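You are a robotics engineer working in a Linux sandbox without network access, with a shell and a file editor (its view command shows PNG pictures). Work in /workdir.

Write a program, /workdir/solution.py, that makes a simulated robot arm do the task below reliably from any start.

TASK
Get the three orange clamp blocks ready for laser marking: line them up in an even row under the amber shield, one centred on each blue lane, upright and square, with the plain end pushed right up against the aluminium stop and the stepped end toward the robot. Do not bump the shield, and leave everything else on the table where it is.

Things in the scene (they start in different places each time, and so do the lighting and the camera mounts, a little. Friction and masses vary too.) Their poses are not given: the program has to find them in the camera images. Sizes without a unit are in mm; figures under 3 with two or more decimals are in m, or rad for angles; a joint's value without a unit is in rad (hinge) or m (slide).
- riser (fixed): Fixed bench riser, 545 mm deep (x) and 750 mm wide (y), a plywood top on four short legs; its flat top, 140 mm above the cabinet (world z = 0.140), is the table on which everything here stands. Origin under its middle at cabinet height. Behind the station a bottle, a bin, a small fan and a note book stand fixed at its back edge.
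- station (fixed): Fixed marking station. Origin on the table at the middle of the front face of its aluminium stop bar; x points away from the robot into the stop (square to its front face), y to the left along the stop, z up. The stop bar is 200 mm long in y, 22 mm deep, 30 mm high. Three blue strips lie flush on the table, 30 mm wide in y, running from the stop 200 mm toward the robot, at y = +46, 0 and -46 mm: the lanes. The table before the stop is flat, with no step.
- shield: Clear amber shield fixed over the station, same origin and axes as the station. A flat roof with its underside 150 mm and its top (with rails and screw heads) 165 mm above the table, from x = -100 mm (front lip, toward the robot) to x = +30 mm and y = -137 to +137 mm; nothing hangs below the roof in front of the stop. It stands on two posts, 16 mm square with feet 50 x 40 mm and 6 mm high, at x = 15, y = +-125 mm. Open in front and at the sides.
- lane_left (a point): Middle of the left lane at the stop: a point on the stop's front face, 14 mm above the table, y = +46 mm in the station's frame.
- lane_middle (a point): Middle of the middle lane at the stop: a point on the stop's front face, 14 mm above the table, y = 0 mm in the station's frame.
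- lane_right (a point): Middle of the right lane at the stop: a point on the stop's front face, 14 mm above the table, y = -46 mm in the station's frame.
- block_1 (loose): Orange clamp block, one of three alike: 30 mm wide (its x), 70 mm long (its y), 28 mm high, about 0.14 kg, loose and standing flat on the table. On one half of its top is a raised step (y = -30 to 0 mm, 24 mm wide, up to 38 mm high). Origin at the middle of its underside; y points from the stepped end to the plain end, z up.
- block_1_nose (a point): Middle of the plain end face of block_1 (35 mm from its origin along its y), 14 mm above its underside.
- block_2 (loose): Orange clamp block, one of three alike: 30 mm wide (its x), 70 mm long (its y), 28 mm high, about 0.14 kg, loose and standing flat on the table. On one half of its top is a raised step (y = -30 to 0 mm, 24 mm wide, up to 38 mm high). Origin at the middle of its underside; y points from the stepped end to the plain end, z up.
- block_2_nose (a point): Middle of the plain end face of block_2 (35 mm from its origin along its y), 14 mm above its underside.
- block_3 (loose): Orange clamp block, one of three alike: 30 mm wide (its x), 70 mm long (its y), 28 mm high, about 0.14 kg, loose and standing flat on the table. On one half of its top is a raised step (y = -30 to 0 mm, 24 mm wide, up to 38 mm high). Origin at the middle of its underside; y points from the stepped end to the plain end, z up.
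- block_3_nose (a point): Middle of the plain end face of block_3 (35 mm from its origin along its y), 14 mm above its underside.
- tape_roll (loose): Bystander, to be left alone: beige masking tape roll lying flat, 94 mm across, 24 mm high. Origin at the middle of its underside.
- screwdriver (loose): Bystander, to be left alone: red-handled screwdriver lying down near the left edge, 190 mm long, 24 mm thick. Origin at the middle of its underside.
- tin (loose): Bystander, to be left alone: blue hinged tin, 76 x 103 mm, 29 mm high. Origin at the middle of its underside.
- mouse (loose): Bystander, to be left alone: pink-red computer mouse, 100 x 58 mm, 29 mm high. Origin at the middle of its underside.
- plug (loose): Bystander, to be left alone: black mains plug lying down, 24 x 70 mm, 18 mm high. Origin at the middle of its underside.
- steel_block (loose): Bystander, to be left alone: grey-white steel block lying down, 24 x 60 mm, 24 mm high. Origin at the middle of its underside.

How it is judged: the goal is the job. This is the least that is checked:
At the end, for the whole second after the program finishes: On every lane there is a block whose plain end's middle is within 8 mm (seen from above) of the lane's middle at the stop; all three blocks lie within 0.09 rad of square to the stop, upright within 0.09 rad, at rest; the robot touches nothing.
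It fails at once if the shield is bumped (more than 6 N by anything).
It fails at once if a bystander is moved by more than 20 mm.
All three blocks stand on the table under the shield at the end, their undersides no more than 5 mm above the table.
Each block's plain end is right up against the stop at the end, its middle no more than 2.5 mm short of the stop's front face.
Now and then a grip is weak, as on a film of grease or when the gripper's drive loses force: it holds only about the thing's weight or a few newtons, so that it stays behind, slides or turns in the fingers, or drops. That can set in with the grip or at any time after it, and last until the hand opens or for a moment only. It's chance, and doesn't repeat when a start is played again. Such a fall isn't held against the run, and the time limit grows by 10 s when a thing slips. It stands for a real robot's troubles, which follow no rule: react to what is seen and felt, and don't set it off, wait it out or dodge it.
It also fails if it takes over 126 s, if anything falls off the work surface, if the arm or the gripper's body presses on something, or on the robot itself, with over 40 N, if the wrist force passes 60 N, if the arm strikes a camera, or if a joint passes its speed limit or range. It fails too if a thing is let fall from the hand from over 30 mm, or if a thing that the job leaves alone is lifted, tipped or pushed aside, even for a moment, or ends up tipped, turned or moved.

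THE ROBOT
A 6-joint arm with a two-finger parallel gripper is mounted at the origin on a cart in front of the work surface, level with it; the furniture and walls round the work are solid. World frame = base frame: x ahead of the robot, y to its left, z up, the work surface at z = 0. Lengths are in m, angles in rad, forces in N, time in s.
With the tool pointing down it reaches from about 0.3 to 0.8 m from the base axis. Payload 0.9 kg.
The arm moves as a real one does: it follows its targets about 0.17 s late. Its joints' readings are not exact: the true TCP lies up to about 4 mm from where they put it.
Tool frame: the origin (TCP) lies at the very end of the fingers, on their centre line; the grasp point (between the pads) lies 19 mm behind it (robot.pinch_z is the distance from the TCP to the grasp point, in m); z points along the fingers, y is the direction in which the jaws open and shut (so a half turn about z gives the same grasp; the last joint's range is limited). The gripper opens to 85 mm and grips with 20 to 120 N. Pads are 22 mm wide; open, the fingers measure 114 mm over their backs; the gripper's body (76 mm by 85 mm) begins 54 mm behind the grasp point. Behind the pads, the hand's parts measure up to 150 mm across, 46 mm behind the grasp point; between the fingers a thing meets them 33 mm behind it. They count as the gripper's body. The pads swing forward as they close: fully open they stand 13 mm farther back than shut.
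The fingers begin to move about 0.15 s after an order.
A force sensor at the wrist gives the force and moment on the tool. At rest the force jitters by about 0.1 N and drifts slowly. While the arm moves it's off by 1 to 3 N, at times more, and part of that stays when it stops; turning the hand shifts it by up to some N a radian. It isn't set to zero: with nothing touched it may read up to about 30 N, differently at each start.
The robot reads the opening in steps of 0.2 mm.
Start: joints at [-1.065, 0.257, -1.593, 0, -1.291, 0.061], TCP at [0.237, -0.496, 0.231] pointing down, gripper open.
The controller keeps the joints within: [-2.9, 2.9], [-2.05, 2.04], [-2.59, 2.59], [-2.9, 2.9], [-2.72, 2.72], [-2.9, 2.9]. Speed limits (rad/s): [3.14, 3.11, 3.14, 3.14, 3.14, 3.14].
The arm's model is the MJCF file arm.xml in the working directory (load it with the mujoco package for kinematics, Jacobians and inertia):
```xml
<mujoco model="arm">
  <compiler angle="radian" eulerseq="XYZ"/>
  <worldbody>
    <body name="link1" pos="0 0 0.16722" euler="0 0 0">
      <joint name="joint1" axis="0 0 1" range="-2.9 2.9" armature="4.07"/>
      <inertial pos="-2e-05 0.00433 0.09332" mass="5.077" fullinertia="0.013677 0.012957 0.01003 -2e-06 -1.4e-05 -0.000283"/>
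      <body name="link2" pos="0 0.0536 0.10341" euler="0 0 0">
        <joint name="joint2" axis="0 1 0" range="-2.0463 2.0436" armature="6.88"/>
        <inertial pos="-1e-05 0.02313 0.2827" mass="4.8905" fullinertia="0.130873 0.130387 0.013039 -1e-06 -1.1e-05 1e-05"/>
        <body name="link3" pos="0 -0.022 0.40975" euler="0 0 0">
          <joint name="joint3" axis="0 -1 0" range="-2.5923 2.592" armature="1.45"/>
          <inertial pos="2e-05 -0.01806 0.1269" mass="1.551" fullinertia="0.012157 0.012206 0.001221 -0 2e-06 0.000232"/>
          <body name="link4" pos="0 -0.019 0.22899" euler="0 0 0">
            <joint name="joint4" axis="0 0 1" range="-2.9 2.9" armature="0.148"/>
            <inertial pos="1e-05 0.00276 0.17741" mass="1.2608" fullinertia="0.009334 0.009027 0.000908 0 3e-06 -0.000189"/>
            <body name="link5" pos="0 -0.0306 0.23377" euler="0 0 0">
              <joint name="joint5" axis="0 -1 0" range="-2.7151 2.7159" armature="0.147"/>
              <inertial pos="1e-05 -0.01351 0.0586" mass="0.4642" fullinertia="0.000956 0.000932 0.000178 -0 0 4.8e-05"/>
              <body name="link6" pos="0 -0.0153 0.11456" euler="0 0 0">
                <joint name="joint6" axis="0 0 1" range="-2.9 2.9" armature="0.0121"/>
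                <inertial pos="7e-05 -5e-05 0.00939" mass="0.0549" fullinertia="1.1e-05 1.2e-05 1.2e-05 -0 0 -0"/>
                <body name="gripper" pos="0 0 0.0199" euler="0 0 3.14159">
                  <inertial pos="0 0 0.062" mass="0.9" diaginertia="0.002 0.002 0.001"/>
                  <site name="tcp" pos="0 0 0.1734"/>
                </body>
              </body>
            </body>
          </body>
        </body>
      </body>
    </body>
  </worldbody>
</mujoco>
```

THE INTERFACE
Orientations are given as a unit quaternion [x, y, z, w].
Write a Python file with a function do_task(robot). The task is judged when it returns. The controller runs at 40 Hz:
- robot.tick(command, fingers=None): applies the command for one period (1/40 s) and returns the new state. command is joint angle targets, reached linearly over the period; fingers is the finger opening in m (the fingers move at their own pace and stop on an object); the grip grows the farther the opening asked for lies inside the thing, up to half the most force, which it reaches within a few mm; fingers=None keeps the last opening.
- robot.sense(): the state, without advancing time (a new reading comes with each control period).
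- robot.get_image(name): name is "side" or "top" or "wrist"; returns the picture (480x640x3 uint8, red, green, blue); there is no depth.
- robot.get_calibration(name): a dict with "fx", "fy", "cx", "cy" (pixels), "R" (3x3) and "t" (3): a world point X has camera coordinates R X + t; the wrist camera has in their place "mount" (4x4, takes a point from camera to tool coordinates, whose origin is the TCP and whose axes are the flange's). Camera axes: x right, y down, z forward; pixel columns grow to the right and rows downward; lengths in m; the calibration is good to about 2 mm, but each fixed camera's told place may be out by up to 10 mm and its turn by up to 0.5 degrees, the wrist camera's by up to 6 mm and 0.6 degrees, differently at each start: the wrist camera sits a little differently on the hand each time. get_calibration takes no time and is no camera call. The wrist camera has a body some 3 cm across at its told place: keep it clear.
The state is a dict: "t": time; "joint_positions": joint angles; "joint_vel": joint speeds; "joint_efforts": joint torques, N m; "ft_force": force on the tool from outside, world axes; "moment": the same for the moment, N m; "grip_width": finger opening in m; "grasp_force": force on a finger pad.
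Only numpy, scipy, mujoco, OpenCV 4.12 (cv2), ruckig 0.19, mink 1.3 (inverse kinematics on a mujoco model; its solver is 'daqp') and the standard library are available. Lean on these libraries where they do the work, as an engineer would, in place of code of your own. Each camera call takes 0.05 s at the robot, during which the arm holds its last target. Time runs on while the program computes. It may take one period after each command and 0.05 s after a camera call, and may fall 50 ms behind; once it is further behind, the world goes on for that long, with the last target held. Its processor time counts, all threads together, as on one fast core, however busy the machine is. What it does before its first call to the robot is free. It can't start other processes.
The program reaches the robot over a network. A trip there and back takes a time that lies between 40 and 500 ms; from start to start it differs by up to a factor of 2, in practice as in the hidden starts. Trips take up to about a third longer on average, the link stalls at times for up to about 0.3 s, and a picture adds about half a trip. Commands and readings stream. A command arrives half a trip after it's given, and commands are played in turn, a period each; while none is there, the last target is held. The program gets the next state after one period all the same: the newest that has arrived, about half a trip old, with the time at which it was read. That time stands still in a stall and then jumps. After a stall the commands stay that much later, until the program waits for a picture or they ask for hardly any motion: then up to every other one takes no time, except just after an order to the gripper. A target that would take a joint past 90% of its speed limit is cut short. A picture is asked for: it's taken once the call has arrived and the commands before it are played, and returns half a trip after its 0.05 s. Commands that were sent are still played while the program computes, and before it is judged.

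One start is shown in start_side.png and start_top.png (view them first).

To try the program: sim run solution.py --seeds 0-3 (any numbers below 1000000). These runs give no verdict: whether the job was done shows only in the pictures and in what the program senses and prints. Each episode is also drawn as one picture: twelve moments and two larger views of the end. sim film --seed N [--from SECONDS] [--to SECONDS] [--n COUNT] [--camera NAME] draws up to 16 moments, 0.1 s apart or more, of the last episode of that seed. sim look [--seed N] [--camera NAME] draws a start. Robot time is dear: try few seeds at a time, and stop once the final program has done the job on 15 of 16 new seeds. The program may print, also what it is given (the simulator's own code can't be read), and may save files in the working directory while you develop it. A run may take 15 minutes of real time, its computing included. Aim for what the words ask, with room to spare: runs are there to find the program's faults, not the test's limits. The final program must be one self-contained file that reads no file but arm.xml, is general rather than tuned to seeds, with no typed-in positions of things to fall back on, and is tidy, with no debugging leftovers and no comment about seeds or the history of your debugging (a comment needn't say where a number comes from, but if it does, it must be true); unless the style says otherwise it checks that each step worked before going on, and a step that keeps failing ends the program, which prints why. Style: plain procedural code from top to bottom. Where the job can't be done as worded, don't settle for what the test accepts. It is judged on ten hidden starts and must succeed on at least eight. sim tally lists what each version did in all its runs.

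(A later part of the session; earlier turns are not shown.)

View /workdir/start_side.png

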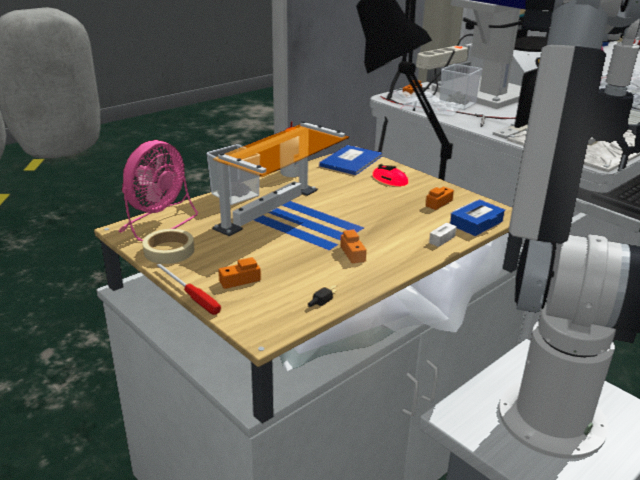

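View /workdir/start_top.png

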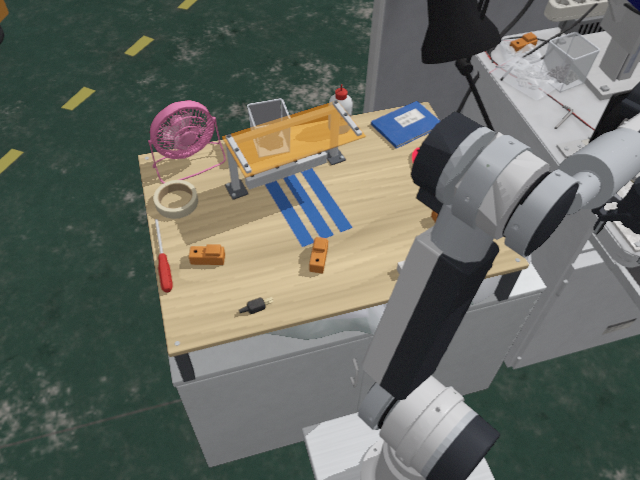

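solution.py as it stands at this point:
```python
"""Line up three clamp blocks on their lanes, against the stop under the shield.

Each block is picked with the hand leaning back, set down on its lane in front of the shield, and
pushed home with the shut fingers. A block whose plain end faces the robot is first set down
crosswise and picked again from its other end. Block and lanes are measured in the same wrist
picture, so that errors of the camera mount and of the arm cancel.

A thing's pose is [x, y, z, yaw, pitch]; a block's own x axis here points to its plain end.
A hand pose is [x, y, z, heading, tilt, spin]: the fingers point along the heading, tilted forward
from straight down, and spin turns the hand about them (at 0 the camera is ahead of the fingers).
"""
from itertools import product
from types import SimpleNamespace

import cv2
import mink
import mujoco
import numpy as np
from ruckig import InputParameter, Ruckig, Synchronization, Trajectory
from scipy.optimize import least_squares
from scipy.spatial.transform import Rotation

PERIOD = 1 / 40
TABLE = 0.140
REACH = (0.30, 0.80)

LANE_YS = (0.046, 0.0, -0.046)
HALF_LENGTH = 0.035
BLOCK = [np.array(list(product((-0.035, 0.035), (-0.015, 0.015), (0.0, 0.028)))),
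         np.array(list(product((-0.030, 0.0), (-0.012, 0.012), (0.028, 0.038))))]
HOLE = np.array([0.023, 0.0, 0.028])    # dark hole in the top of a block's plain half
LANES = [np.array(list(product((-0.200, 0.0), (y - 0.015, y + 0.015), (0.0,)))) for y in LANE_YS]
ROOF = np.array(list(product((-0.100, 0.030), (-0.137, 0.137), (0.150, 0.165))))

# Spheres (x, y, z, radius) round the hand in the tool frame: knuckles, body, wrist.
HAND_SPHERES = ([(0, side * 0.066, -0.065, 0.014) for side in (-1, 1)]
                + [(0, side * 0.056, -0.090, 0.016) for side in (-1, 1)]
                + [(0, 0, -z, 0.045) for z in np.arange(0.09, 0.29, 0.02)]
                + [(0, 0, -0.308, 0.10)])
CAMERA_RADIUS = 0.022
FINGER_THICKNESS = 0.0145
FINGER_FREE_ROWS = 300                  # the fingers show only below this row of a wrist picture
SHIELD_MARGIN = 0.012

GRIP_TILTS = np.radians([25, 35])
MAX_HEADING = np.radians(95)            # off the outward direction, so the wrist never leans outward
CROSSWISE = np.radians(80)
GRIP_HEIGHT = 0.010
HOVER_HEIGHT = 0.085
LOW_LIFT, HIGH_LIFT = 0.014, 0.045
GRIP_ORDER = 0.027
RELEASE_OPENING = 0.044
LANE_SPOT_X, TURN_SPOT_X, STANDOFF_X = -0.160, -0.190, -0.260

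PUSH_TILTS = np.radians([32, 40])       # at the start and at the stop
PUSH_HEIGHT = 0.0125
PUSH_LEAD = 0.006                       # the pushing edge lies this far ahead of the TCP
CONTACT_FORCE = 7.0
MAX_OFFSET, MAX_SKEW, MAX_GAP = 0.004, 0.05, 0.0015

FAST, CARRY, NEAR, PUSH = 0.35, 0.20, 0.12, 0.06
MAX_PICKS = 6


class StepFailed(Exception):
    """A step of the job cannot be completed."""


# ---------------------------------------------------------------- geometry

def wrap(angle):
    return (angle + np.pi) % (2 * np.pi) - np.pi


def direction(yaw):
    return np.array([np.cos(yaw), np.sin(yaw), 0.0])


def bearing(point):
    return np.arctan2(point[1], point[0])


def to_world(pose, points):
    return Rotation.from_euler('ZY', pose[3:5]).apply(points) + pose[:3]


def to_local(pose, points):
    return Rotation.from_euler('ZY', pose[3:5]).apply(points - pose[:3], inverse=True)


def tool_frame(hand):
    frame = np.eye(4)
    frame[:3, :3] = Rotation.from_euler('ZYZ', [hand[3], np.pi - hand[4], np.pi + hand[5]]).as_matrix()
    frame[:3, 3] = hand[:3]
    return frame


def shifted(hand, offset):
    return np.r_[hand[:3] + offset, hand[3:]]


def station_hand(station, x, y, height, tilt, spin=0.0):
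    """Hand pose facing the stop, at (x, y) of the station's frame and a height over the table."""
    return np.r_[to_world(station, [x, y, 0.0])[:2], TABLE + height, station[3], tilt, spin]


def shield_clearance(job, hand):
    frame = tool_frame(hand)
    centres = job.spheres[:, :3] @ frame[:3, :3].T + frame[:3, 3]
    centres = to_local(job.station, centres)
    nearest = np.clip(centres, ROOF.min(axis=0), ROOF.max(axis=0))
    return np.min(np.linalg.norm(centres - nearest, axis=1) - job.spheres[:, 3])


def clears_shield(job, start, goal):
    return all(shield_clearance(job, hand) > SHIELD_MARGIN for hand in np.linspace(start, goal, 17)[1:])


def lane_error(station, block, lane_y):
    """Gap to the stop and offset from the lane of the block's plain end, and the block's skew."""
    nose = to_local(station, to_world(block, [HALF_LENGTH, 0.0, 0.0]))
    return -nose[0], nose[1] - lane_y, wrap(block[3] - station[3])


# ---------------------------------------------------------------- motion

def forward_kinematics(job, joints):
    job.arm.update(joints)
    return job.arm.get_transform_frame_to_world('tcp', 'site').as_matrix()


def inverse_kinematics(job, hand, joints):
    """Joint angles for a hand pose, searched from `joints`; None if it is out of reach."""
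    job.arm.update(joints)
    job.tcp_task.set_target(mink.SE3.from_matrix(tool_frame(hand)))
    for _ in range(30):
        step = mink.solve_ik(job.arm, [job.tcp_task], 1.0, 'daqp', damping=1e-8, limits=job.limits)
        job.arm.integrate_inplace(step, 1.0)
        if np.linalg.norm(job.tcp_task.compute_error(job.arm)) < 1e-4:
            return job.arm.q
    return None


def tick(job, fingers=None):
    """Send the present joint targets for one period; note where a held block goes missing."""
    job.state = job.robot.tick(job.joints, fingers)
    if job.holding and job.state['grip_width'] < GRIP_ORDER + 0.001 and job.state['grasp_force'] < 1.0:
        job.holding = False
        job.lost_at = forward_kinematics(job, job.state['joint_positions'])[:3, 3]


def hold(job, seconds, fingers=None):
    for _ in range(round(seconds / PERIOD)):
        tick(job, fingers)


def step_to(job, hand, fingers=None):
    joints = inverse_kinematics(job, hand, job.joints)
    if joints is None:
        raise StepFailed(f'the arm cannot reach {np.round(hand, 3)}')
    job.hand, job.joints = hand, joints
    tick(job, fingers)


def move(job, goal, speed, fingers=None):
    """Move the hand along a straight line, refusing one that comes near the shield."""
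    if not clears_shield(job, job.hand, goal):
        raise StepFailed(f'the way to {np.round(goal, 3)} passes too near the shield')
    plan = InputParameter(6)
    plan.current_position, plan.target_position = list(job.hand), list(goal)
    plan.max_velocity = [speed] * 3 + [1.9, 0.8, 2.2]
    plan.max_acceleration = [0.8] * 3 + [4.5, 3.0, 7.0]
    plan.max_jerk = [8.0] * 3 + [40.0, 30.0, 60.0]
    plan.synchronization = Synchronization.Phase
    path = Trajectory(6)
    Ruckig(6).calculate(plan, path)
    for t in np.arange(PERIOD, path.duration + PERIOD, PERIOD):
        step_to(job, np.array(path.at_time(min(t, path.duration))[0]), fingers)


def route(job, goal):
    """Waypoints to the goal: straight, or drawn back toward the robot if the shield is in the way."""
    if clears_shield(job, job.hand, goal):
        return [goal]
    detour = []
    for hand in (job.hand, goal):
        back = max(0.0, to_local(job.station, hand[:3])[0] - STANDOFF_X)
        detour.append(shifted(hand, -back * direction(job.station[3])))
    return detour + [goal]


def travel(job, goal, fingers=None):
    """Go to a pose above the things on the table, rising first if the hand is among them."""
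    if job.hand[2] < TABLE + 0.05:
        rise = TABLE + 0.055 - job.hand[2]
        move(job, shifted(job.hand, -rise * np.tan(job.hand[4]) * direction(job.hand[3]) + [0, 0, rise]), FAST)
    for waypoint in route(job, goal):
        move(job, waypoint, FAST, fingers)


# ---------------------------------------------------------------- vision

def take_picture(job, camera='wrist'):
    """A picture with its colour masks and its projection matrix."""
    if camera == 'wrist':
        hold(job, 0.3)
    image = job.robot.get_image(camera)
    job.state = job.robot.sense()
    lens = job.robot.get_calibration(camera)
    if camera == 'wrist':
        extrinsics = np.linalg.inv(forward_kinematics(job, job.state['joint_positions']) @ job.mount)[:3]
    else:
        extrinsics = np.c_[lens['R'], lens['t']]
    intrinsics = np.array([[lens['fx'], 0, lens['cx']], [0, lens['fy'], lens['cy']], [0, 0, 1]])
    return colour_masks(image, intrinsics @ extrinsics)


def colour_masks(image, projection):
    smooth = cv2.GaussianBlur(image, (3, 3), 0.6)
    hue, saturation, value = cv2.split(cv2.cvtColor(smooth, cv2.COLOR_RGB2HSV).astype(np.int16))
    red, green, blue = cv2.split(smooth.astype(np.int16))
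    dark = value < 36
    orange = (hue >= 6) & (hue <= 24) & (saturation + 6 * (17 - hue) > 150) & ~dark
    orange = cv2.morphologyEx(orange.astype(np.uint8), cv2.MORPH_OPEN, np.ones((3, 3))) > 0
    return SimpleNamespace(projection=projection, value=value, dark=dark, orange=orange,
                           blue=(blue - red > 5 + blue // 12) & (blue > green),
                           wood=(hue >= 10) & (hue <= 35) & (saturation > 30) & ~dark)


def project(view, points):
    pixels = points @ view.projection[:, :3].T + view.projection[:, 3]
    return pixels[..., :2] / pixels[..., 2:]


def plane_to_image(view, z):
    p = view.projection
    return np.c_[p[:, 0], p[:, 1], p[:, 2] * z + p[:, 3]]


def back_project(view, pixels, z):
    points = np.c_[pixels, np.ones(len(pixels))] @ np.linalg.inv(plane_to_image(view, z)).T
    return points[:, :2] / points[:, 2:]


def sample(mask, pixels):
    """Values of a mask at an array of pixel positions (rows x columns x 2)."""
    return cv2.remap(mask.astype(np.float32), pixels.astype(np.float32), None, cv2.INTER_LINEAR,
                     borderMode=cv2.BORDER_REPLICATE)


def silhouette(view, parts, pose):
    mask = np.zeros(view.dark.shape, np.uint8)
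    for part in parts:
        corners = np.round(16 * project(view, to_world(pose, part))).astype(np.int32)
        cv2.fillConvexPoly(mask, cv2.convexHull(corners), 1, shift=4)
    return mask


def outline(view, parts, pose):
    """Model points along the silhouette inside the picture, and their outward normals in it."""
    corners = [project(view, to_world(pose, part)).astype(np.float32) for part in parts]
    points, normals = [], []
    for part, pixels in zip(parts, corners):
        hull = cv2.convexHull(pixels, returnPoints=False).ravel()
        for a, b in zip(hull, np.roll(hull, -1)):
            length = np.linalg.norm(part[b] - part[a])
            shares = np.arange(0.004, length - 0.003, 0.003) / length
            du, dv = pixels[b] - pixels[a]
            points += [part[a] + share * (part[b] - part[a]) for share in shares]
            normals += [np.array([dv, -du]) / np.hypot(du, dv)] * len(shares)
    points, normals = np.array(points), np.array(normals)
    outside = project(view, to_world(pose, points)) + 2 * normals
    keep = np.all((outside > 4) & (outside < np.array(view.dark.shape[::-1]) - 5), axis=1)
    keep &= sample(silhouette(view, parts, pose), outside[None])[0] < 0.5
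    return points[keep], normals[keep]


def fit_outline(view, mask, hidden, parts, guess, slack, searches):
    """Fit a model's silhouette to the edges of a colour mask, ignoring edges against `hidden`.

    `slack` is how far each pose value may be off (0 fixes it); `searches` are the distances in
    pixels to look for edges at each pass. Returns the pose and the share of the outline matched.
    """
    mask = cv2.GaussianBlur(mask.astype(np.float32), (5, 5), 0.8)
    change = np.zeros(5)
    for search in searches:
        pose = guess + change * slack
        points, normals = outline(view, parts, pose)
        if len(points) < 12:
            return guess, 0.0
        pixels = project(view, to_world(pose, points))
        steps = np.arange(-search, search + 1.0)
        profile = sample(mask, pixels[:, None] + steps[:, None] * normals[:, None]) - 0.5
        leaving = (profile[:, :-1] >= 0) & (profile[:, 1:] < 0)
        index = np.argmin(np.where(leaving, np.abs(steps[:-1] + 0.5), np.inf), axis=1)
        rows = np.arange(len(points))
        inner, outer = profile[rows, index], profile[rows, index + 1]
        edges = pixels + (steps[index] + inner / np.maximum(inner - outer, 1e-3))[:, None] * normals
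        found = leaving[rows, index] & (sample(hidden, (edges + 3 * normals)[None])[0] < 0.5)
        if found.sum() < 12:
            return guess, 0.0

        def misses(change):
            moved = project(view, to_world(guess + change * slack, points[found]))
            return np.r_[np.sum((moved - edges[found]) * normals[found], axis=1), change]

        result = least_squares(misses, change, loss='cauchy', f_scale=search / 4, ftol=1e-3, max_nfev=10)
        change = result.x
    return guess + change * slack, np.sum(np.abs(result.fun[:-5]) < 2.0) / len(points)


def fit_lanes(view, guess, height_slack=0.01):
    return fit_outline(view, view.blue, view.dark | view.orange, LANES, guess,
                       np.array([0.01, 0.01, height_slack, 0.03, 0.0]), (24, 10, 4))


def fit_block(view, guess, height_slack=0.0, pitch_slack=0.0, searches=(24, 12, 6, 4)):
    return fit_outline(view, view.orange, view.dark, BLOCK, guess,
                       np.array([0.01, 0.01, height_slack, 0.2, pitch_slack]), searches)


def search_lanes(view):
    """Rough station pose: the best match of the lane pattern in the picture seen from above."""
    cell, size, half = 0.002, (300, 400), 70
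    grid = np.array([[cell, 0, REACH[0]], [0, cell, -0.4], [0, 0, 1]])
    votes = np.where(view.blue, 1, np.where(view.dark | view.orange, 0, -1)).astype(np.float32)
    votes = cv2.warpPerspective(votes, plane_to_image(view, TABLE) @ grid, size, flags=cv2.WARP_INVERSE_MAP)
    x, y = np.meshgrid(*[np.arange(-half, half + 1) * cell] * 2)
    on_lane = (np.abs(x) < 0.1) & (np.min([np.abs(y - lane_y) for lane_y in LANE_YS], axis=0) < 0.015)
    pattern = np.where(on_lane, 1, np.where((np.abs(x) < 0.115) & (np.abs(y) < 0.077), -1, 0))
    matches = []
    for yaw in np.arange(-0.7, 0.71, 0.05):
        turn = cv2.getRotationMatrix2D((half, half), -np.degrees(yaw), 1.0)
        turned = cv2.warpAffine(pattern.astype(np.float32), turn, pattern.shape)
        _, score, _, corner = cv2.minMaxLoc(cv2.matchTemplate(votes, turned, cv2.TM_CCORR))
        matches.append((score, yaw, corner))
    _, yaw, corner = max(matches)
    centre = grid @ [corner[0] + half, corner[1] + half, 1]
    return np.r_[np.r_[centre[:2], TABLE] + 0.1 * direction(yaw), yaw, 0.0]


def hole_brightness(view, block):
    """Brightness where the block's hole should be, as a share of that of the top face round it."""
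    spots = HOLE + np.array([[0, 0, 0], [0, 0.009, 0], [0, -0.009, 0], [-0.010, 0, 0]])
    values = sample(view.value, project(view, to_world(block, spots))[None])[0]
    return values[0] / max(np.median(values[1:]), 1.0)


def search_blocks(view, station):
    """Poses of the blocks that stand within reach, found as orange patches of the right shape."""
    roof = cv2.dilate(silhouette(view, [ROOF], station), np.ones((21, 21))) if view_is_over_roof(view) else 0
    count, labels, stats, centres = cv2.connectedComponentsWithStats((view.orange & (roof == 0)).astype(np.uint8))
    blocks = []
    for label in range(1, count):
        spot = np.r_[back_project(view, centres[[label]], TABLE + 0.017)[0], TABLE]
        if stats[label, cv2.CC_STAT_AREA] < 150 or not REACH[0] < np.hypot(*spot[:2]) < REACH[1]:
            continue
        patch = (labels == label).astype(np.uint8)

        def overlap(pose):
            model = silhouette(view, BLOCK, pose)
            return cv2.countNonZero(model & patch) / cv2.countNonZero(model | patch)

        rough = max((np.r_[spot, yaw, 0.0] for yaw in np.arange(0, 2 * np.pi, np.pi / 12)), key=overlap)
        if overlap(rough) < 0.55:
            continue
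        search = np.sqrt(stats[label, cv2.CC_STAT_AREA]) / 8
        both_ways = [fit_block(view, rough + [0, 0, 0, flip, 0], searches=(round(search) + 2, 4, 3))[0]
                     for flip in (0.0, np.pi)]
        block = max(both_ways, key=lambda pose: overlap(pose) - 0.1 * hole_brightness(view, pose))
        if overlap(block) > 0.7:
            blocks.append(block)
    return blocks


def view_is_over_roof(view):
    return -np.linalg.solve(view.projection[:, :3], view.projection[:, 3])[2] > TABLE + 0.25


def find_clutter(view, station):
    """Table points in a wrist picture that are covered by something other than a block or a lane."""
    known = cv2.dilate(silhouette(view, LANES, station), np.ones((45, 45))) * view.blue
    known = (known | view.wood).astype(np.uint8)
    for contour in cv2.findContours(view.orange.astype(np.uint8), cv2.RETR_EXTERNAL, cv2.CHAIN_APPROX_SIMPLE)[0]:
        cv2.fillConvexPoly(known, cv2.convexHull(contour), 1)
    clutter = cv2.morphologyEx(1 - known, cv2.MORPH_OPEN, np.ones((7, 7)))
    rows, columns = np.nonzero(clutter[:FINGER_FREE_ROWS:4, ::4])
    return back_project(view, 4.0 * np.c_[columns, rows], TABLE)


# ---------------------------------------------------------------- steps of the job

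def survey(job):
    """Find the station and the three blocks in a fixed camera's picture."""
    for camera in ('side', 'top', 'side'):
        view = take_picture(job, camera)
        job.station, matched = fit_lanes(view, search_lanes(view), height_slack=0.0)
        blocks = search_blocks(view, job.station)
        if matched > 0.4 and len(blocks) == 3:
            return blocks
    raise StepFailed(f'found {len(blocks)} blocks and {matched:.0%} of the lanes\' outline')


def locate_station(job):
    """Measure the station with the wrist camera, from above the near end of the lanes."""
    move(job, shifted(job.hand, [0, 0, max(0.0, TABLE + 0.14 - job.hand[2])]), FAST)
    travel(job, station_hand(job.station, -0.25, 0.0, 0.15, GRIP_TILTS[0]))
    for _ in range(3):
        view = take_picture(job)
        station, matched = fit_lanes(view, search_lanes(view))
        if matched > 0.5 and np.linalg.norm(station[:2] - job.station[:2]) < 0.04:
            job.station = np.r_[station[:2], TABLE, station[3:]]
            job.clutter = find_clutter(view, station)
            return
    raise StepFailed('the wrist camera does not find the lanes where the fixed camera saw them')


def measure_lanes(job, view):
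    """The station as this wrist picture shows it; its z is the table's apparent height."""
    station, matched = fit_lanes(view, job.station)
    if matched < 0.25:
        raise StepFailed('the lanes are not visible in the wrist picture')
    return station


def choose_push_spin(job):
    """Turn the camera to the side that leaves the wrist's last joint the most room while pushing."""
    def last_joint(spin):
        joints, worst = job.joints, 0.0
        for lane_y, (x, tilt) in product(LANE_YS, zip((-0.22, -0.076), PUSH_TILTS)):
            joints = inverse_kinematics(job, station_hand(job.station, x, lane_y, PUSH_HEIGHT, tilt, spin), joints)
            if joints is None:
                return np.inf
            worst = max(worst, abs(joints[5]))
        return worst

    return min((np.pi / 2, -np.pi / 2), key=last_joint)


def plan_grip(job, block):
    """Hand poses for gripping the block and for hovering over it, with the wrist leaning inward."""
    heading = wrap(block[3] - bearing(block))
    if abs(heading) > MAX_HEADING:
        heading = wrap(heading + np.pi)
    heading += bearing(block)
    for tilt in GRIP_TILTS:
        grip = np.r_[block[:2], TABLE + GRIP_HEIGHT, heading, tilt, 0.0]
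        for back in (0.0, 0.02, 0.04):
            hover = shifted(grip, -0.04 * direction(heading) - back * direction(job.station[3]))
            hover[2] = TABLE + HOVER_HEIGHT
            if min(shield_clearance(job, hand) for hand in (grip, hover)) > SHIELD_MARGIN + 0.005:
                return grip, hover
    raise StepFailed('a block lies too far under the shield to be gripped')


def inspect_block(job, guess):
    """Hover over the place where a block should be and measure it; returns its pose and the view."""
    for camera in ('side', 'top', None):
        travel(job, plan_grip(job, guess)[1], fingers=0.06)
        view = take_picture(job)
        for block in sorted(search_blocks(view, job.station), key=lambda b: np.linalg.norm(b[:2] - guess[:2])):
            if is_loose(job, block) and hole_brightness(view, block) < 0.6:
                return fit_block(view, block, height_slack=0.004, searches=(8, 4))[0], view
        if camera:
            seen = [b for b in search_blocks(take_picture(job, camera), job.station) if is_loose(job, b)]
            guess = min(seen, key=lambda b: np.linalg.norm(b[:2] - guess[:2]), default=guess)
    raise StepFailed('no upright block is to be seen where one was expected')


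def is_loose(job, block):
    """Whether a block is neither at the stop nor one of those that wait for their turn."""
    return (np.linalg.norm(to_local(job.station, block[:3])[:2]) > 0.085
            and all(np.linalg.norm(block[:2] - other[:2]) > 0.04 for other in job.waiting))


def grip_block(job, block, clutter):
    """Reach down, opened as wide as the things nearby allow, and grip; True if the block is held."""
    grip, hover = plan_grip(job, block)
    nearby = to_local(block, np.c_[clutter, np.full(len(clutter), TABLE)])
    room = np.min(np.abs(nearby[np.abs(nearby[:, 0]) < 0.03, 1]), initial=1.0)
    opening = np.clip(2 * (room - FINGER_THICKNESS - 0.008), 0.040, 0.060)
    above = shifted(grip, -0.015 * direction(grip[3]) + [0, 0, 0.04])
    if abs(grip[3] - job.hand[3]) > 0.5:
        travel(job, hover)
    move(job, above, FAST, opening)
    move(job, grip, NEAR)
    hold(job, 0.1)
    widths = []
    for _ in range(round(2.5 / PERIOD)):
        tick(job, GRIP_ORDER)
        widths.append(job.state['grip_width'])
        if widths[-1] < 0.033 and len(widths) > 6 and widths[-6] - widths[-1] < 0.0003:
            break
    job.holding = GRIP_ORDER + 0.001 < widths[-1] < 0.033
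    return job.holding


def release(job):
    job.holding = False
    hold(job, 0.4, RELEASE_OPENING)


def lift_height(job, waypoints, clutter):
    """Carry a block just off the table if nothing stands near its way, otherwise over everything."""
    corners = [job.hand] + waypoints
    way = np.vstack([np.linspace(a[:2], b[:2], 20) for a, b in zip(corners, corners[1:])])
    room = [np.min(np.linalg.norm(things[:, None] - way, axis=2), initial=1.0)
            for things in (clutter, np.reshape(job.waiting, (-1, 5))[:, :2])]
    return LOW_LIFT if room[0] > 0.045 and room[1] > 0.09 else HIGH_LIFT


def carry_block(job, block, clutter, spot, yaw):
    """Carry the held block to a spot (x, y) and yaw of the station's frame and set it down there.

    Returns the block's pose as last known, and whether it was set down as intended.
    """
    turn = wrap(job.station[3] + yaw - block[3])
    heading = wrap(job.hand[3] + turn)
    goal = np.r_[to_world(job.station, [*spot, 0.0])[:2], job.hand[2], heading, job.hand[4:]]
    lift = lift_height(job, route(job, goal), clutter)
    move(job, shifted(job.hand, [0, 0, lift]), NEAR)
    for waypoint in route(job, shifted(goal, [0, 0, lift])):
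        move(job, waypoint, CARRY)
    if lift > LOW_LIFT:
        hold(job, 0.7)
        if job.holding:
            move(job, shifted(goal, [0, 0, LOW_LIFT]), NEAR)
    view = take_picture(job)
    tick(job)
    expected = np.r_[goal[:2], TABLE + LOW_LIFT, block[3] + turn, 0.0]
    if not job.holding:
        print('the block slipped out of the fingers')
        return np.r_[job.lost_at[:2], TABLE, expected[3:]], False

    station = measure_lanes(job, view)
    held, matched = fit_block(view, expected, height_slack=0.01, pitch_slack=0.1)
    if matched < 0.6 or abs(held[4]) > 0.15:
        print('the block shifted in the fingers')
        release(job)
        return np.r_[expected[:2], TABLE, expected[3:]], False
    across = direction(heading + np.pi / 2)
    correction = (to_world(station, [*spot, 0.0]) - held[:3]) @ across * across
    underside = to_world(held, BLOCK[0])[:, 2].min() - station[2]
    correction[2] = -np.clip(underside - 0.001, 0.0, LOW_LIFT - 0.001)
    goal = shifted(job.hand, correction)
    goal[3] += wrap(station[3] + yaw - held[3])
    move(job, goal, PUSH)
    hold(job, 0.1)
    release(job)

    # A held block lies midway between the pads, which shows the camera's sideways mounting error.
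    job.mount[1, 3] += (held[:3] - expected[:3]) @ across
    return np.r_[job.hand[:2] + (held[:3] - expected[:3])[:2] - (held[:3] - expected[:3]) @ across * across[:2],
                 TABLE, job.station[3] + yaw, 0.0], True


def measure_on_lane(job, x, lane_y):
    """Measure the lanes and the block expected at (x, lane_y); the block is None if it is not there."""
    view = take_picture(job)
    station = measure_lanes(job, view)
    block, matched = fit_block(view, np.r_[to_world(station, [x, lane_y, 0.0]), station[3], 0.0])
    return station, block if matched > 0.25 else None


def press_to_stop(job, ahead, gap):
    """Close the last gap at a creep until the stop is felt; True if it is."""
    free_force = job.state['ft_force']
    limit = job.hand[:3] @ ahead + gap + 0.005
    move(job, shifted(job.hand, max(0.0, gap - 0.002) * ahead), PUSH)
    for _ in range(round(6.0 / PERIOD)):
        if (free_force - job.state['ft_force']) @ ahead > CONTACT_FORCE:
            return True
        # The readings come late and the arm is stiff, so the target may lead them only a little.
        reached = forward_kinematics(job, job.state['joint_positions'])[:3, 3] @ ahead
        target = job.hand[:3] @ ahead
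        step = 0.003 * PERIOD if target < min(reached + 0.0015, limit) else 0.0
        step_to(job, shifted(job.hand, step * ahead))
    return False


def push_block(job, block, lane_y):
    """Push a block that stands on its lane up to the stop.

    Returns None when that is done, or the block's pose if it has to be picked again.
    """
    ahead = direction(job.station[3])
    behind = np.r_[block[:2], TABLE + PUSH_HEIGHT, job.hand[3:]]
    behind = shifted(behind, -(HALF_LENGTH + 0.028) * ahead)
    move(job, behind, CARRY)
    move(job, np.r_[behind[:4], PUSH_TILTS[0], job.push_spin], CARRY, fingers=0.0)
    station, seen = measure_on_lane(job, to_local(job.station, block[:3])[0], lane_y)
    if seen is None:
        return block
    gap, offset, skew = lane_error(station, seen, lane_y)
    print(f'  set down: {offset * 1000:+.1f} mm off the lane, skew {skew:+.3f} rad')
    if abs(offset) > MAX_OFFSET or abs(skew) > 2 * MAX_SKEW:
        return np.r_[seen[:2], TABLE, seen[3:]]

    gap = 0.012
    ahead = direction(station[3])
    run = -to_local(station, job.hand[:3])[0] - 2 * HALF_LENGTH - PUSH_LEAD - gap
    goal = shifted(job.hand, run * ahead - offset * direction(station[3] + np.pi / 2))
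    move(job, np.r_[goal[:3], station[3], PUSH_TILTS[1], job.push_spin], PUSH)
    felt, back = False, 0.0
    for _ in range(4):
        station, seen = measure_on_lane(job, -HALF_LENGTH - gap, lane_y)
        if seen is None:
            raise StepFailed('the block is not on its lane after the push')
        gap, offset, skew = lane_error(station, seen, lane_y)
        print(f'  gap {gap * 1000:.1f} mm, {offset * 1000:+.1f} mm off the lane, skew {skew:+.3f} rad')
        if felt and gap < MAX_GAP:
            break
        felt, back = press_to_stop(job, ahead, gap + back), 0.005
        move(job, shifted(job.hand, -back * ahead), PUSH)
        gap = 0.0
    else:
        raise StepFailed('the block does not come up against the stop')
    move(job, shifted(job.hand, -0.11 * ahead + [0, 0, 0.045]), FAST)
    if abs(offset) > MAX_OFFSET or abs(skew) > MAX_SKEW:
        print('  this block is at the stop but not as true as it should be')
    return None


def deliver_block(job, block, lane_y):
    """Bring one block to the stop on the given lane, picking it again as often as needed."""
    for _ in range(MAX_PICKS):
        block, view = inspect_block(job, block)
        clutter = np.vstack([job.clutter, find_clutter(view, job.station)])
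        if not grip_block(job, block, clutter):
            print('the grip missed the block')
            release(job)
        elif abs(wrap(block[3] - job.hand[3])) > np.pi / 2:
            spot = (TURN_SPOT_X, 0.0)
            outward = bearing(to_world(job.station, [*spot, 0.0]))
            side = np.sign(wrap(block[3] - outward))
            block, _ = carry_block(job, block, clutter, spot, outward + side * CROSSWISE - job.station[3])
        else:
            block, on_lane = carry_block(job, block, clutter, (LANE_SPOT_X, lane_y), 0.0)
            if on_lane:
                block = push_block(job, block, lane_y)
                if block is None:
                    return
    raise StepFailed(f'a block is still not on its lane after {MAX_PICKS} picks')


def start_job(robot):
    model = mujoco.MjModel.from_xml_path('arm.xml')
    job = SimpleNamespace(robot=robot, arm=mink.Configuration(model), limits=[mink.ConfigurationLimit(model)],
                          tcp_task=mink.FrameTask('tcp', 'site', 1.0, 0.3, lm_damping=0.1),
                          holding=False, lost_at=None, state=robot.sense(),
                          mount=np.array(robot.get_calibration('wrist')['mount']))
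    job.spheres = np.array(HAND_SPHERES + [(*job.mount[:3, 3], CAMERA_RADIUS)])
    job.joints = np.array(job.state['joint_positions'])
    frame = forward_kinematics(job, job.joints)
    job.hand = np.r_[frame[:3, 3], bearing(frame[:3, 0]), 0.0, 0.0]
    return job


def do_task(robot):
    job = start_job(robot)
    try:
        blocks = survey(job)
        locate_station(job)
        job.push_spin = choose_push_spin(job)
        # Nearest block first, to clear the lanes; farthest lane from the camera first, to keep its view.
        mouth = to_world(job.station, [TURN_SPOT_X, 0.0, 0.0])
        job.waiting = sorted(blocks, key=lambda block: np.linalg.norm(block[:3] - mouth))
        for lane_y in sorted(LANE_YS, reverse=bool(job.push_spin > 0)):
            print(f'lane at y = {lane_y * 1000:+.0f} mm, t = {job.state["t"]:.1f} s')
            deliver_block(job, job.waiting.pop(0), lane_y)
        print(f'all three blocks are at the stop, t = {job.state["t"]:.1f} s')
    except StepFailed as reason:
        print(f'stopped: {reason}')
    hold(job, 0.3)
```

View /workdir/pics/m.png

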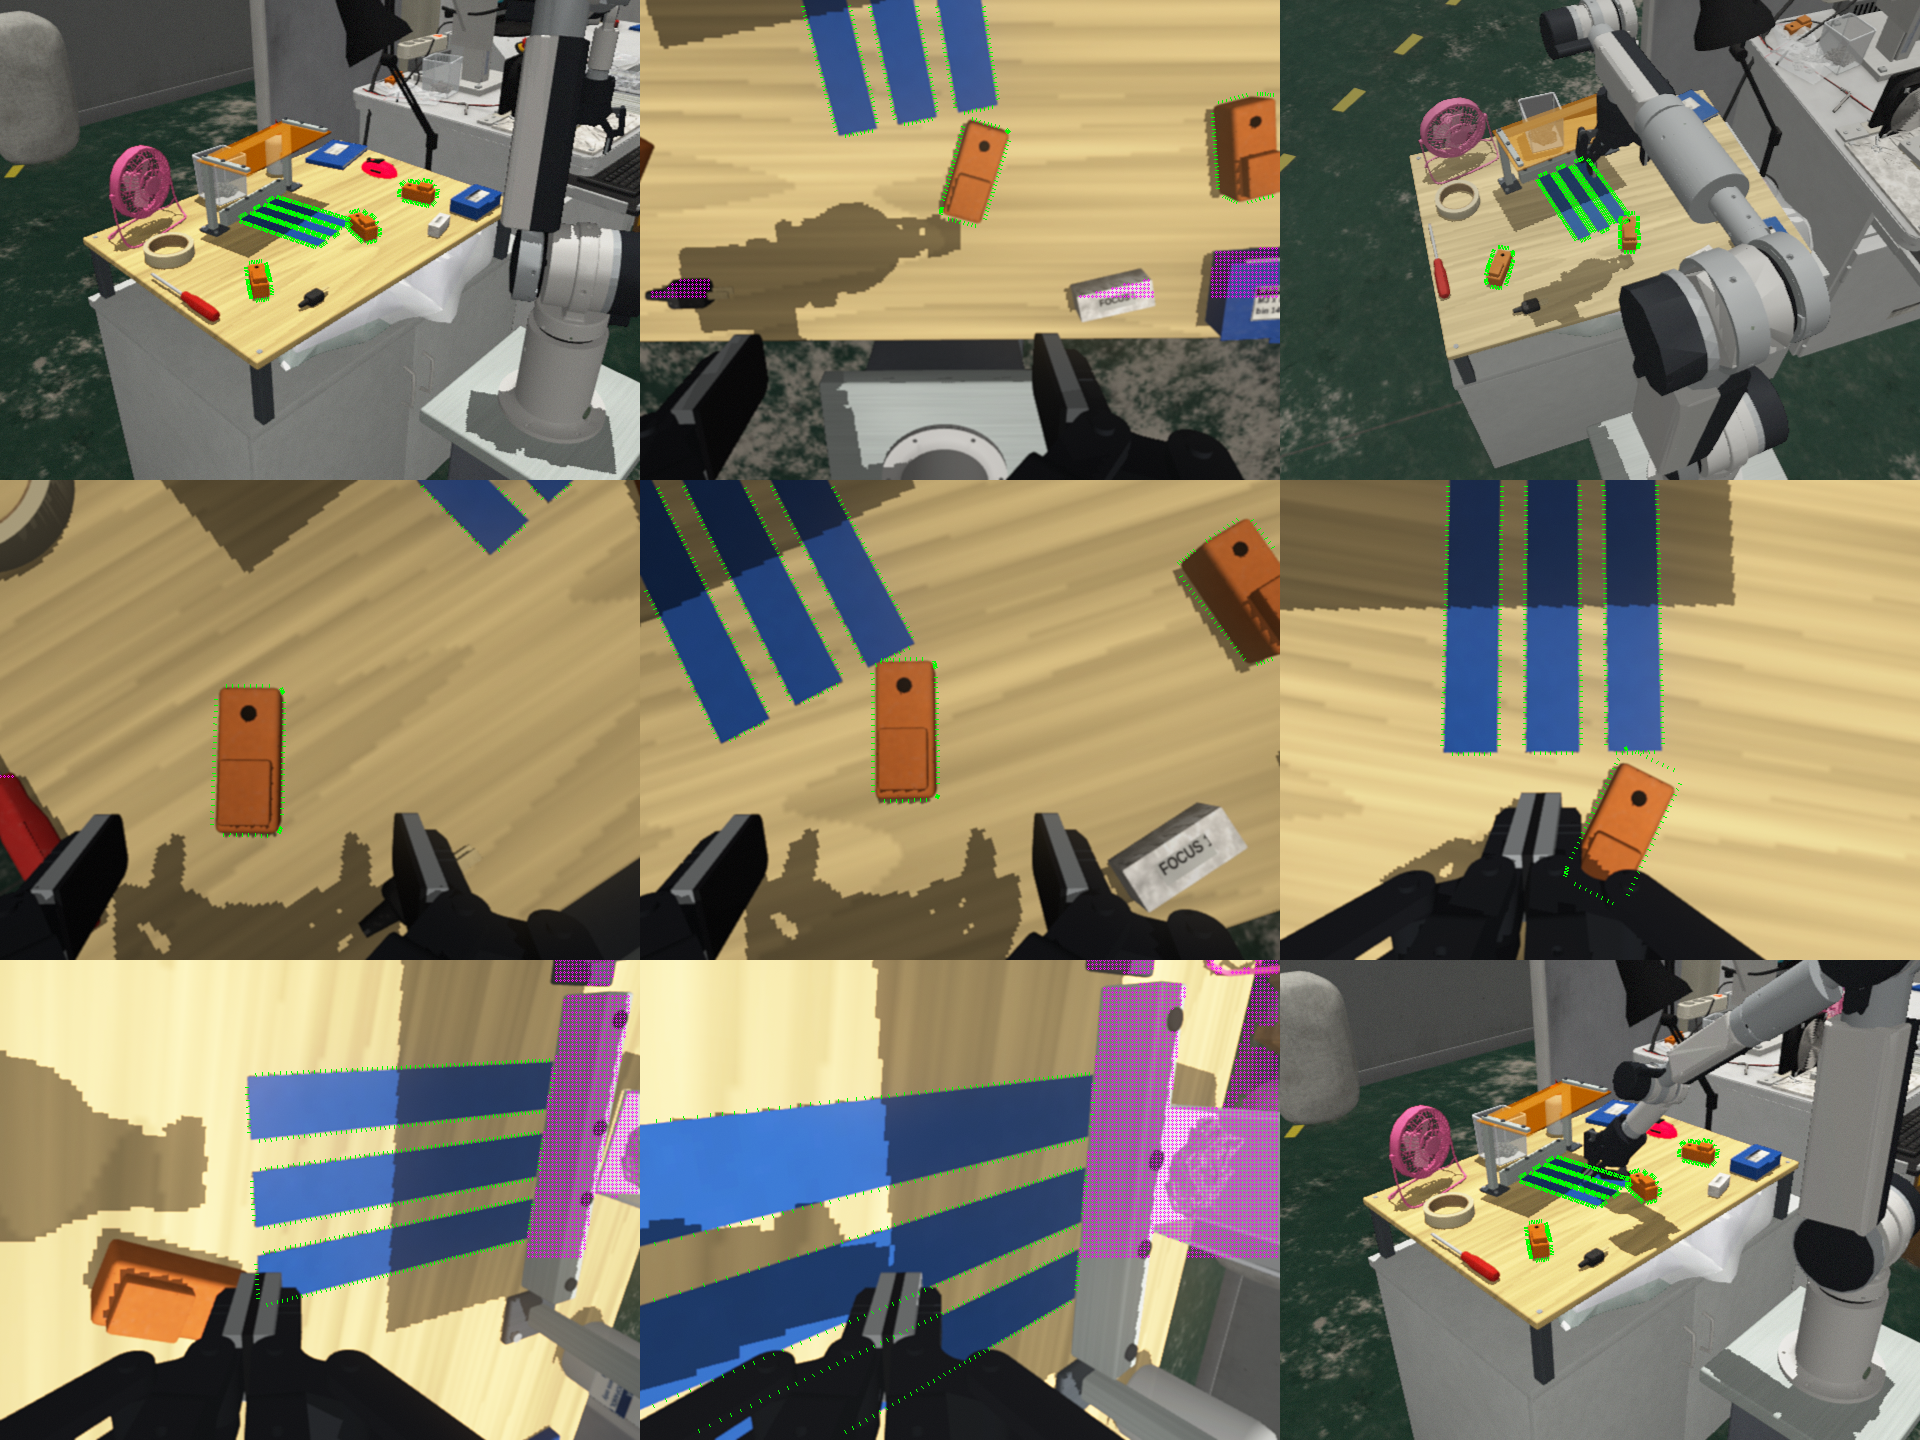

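```bash
cd /workdir; cat > t2.py <<'E'
import pickle,numpy as np,cv2
from itertools import product
import solution as S
L,I=pickle.load(open('d/p1.pkl','rb'))
np.set_printoptions(precision=4,suppress=True)
B0=[b.copy() for b in S.BLOCK]
def bev(box,c):
    inward=-np.sign(box-box.mean(0))*c
    return np.vstack([box+inward*k for k in 1-np.eye(3)])
for c in (0.0005,.001,.0015,.002,.0025):
  S.BLOCK=[bev(b,c) for b in B0];z=[]
  for k in (1,3,4):
    n,im,T,cc=I[k];K=np.array([[cc['fx'],0,cc['cx']],[0,cc['fy'],cc['cy']],[0,0,1]])
    v=S.colour_masks(im,K@np.linalg.inv(T@cc['mount'])[:3])
    for b in S.search_blocks(v,np.array([.685,.05,.14,.187,0])):
        p,m=S.fit_block(v,b,.01,searches=(8,4,3));z.append((p[2].round(4).item(),m.round(2).item()))
  print(c,z)
cv2.imwrite('pics/m.png',np.hstack([cv2.resize(I[4][1][170:340,220:310,::-1],None,fx=5,fy=5,interpolation=cv2.INTER_CUBIC),cv2.resize(I[6][1][230:400,80:270,::-1],None,fx=5,fy=5,interpolation=cv2.INTER_CUBIC)]))
E
python t2.py
```

View /workdir/pics/m.png

```text
0.0005 [(0.1339, 1.0), (0.1332, 1.0), (0.1345, 0.89), (0.1371, 0.88), (0.1338, 0.89)]
0.001 [(0.135, 1.0), (0.1344, 1.0), (0.1358, 0.91), (0.1368, 1.0), (0.135, 0.9)]
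0.0015 [(0.1363, 1.0), (0.1358, 1.0), (0.1374, 0.92), (0.1379, 1.0), (0.1363, 0.89)]
0.002 [(0.1387, 1.0), (0.1372, 1.0), (0.1391, 1.0), (0.1395, 1.0), (0.1377, 0.97)]
0.0025 [(0.1405, 1.0), (0.1382, 1.0), (0.1401, 1.0), (0.1406, 1.0), (0.1382, 1.0)]
```

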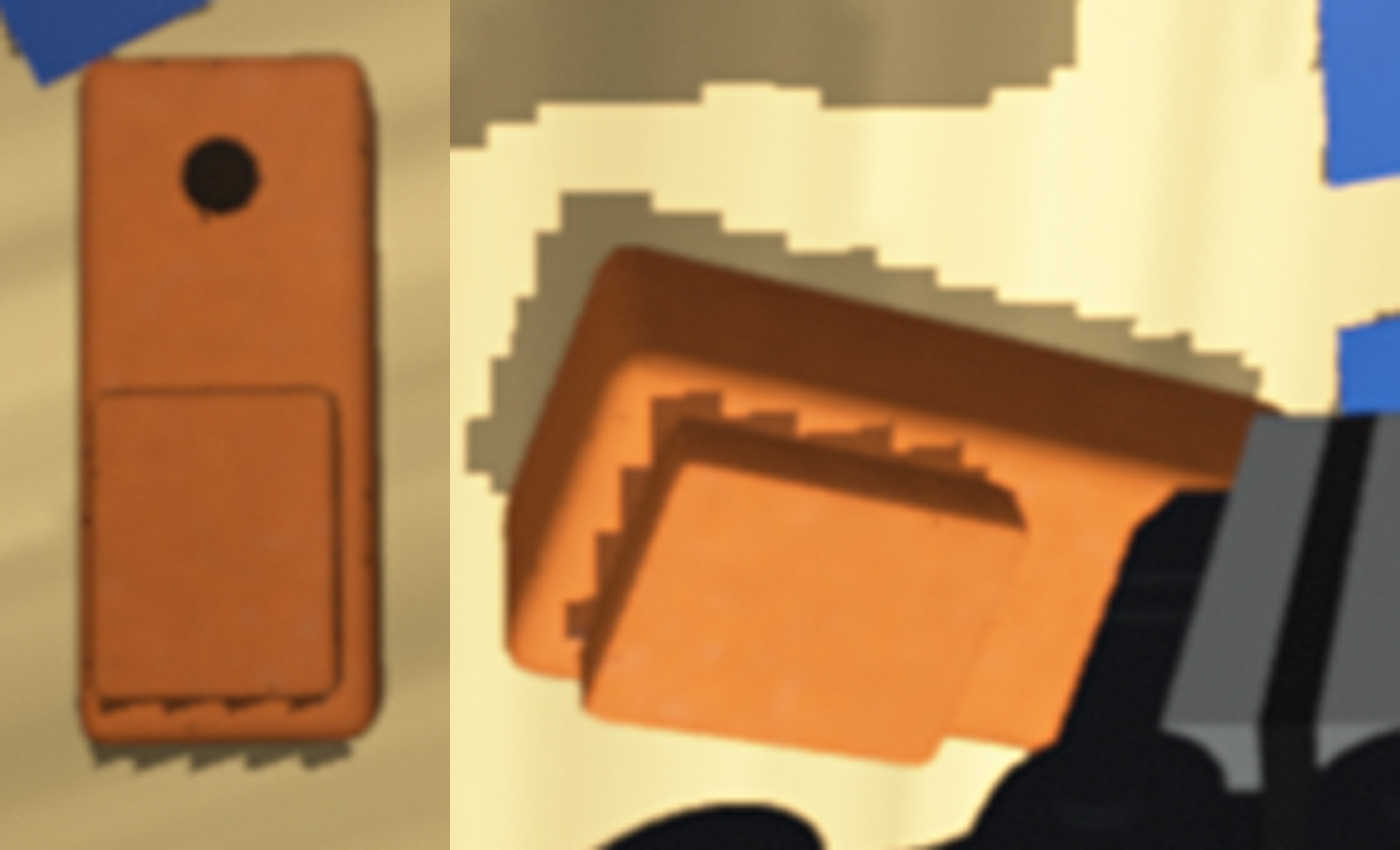

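```bash
cd /workdir; python - <<'E'
s=open('solution.py').read()
a=s.index("BLOCK = [");b=s.index("HOLE =")
s=s[:a]+'''BODY = np.array(list(product((-0.035, 0.035), (-0.015, 0.015), (0.0, 0.028))))
STEP = np.array(list(product((-0.030, 0.0), (-0.012, 0.012), (0.026, 0.038))))
# Convex parts of a block as the cameras see it, with its rounded edges taken as bevels.
BLOCK = [np.vstack([box - np.sign(box - box.mean(axis=0)) * bevel * axes for axes in 1 - np.eye(3)])
         for box, bevel in ((BODY, 0.0023), (STEP, 0.001))]
'''+s[b:]
s=s.replace("to_world(held, BLOCK[0])","to_world(held, BODY)")
open('solution.py','w').write(s)
E
cat > hook.py <<'E'

import pickle, time as _time
_R=dict(views=[],ticks=[],ev=[]); _J=[None]
_cm=colour_masks
def colour_masks(image,P):
    v=_cm(image,P); v.rec=dict(im=image,P=P,fits=[],t=_J[0].state['t']); _R['views'].append(v.rec); return v
_fo=fit_outline
def fit_outline(view,mask,hidden,parts,guess,slack,searches):
    r=_fo(view,mask,hidden,parts,guess,slack,searches); view.rec['fits'].append((parts is LANES,guess,r[0],r[1])); return r
_tick=tick
def tick(job,fingers=None):
    _tick(job,fingers); _R['ticks'].append((job.hand.copy(),job.joints.copy(),fingers,job.state,job.holding))
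_sj=start_job
def start_job(r):
    _J[0]=_sj(r); return _J[0]
def _w(name):
    f=globals()[name]
    def g(*a,**k):
        t=_J[0].state['t']; r=f(*a,**k); _R['ev'].append((name,t,_J[0].state['t'],r if name in('lift_height','press_to_stop','grip_block') else None)); return r
    globals()[name]=g
for _n in 'survey locate_station inspect_block grip_block carry_block push_block press_to_stop lift_height'.split(): _w(_n)
_dt=do_task
def do_task(robot):
    try: _dt(robot)
    finally:
        j=_J[0]; _R['station']=j.station; _R['mount']=j.mount; _R['mount0']=robot.get_calibration('wrist')['mount']; _R['spheres']=j.spheres
        tag='%d'%(abs(robot.get_calibration('side')['t'][0])*1e6%1e4)
        pickle.dump(_R,open(f'd/r_{tag}.pkl','wb')); print('tag',tag)
E
cat > show.py <<'E'
import sys,pickle,numpy as np,cv2
import solution as S
from types import SimpleNamespace
np.set_printoptions(precision=4,suppress=True,linewidth=160)
R=pickle.load(open(f'd/r_{sys.argv[1]}.pkl','rb'))
print(' '.join(f"{n[:7]}:{a:.1f}+{b-a:.1f}{'' if r is None else '='+str(r)}" for n,a,b,r in R['ev']))
print('station',R['station'],'mount dy',R['mount'][1,3]-R['mount0'][1,3])
j=SimpleNamespace(station=R['station'],spheres=R['spheres'])
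print('min clear',min(S.shield_clearance(j,t[0]) for t in R['ticks'][::4]))
sel=[int(a) for a in sys.argv[2:]] or range(len(R['views']))
out=[]
for i in sel:
    r=R['views'][i];v=S.colour_masks(r['im'],r['P']);o=r['im'][:,:,::-1].copy()
    last={f[0]:f for f in r['fits']}
    for lanes,g,p,m in last.values():
        print(i,round(r['t'],1),'lanes' if lanes else 'block',p,'d',((p-g)*1000).round(1),round(m,2))
        pts,nn=S.outline(v,S.LANES if lanes else S.BLOCK,p)
        if len(pts):
          for u in S.project(v,S.to_world(p,pts)): cv2.circle(o,tuple(u.round().astype(int)),1,(0,255,0) if lanes else (255,255,255),-1)
    cv2.putText(o,f"{i} t={r['t']:.1f}",(5,25),0,.8,(0,0,255),2);out.append(o)
n=5 if len(out)>12 else 3
while len(out)%n: out.append(out[0]*0)
m=np.vstack([np.hstack(out[k:k+n]) for k in range(0,len(out),n)])
cv2.imwrite('pics/m.png',cv2.resize(m,None,fx=1920/m.shape[1],fy=1920/m.shape[1],interpolation=cv2.INTER_AREA))
E
cat solution.py hook.py > dev.py; sim run dev.py --seeds 1
```

```text
seed 1: ran (24.63 s, 0.23 s of it while the program computed)
  peaks (forces smoothed over 0.04 s; joint_speed as a share of its limit): {'wrist_N': 26.62, 'joint_speed': 0.64}
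  printed:
    lane at y = +46 mm, t = 3.8 s
      set down: -1.2 mm off the lane, skew +0.035 rad
      gap 16.5 mm, -1.9 mm off the lane, skew -0.007 rad
      gap 2.5 mm, -1.7 mm off the lane, skew -0.004 rad
      gap 2.4 mm, -1.7 mm off the lane, skew -0.003 rad
      gap 2.2 mm, -1.6 mm off the lane, skew -0.001 rad
    stopped: the block does not come up against the stop
    tag 1358
seed 1 drawn, picture: /workdir/pics/film_3_1.png
1 run
```

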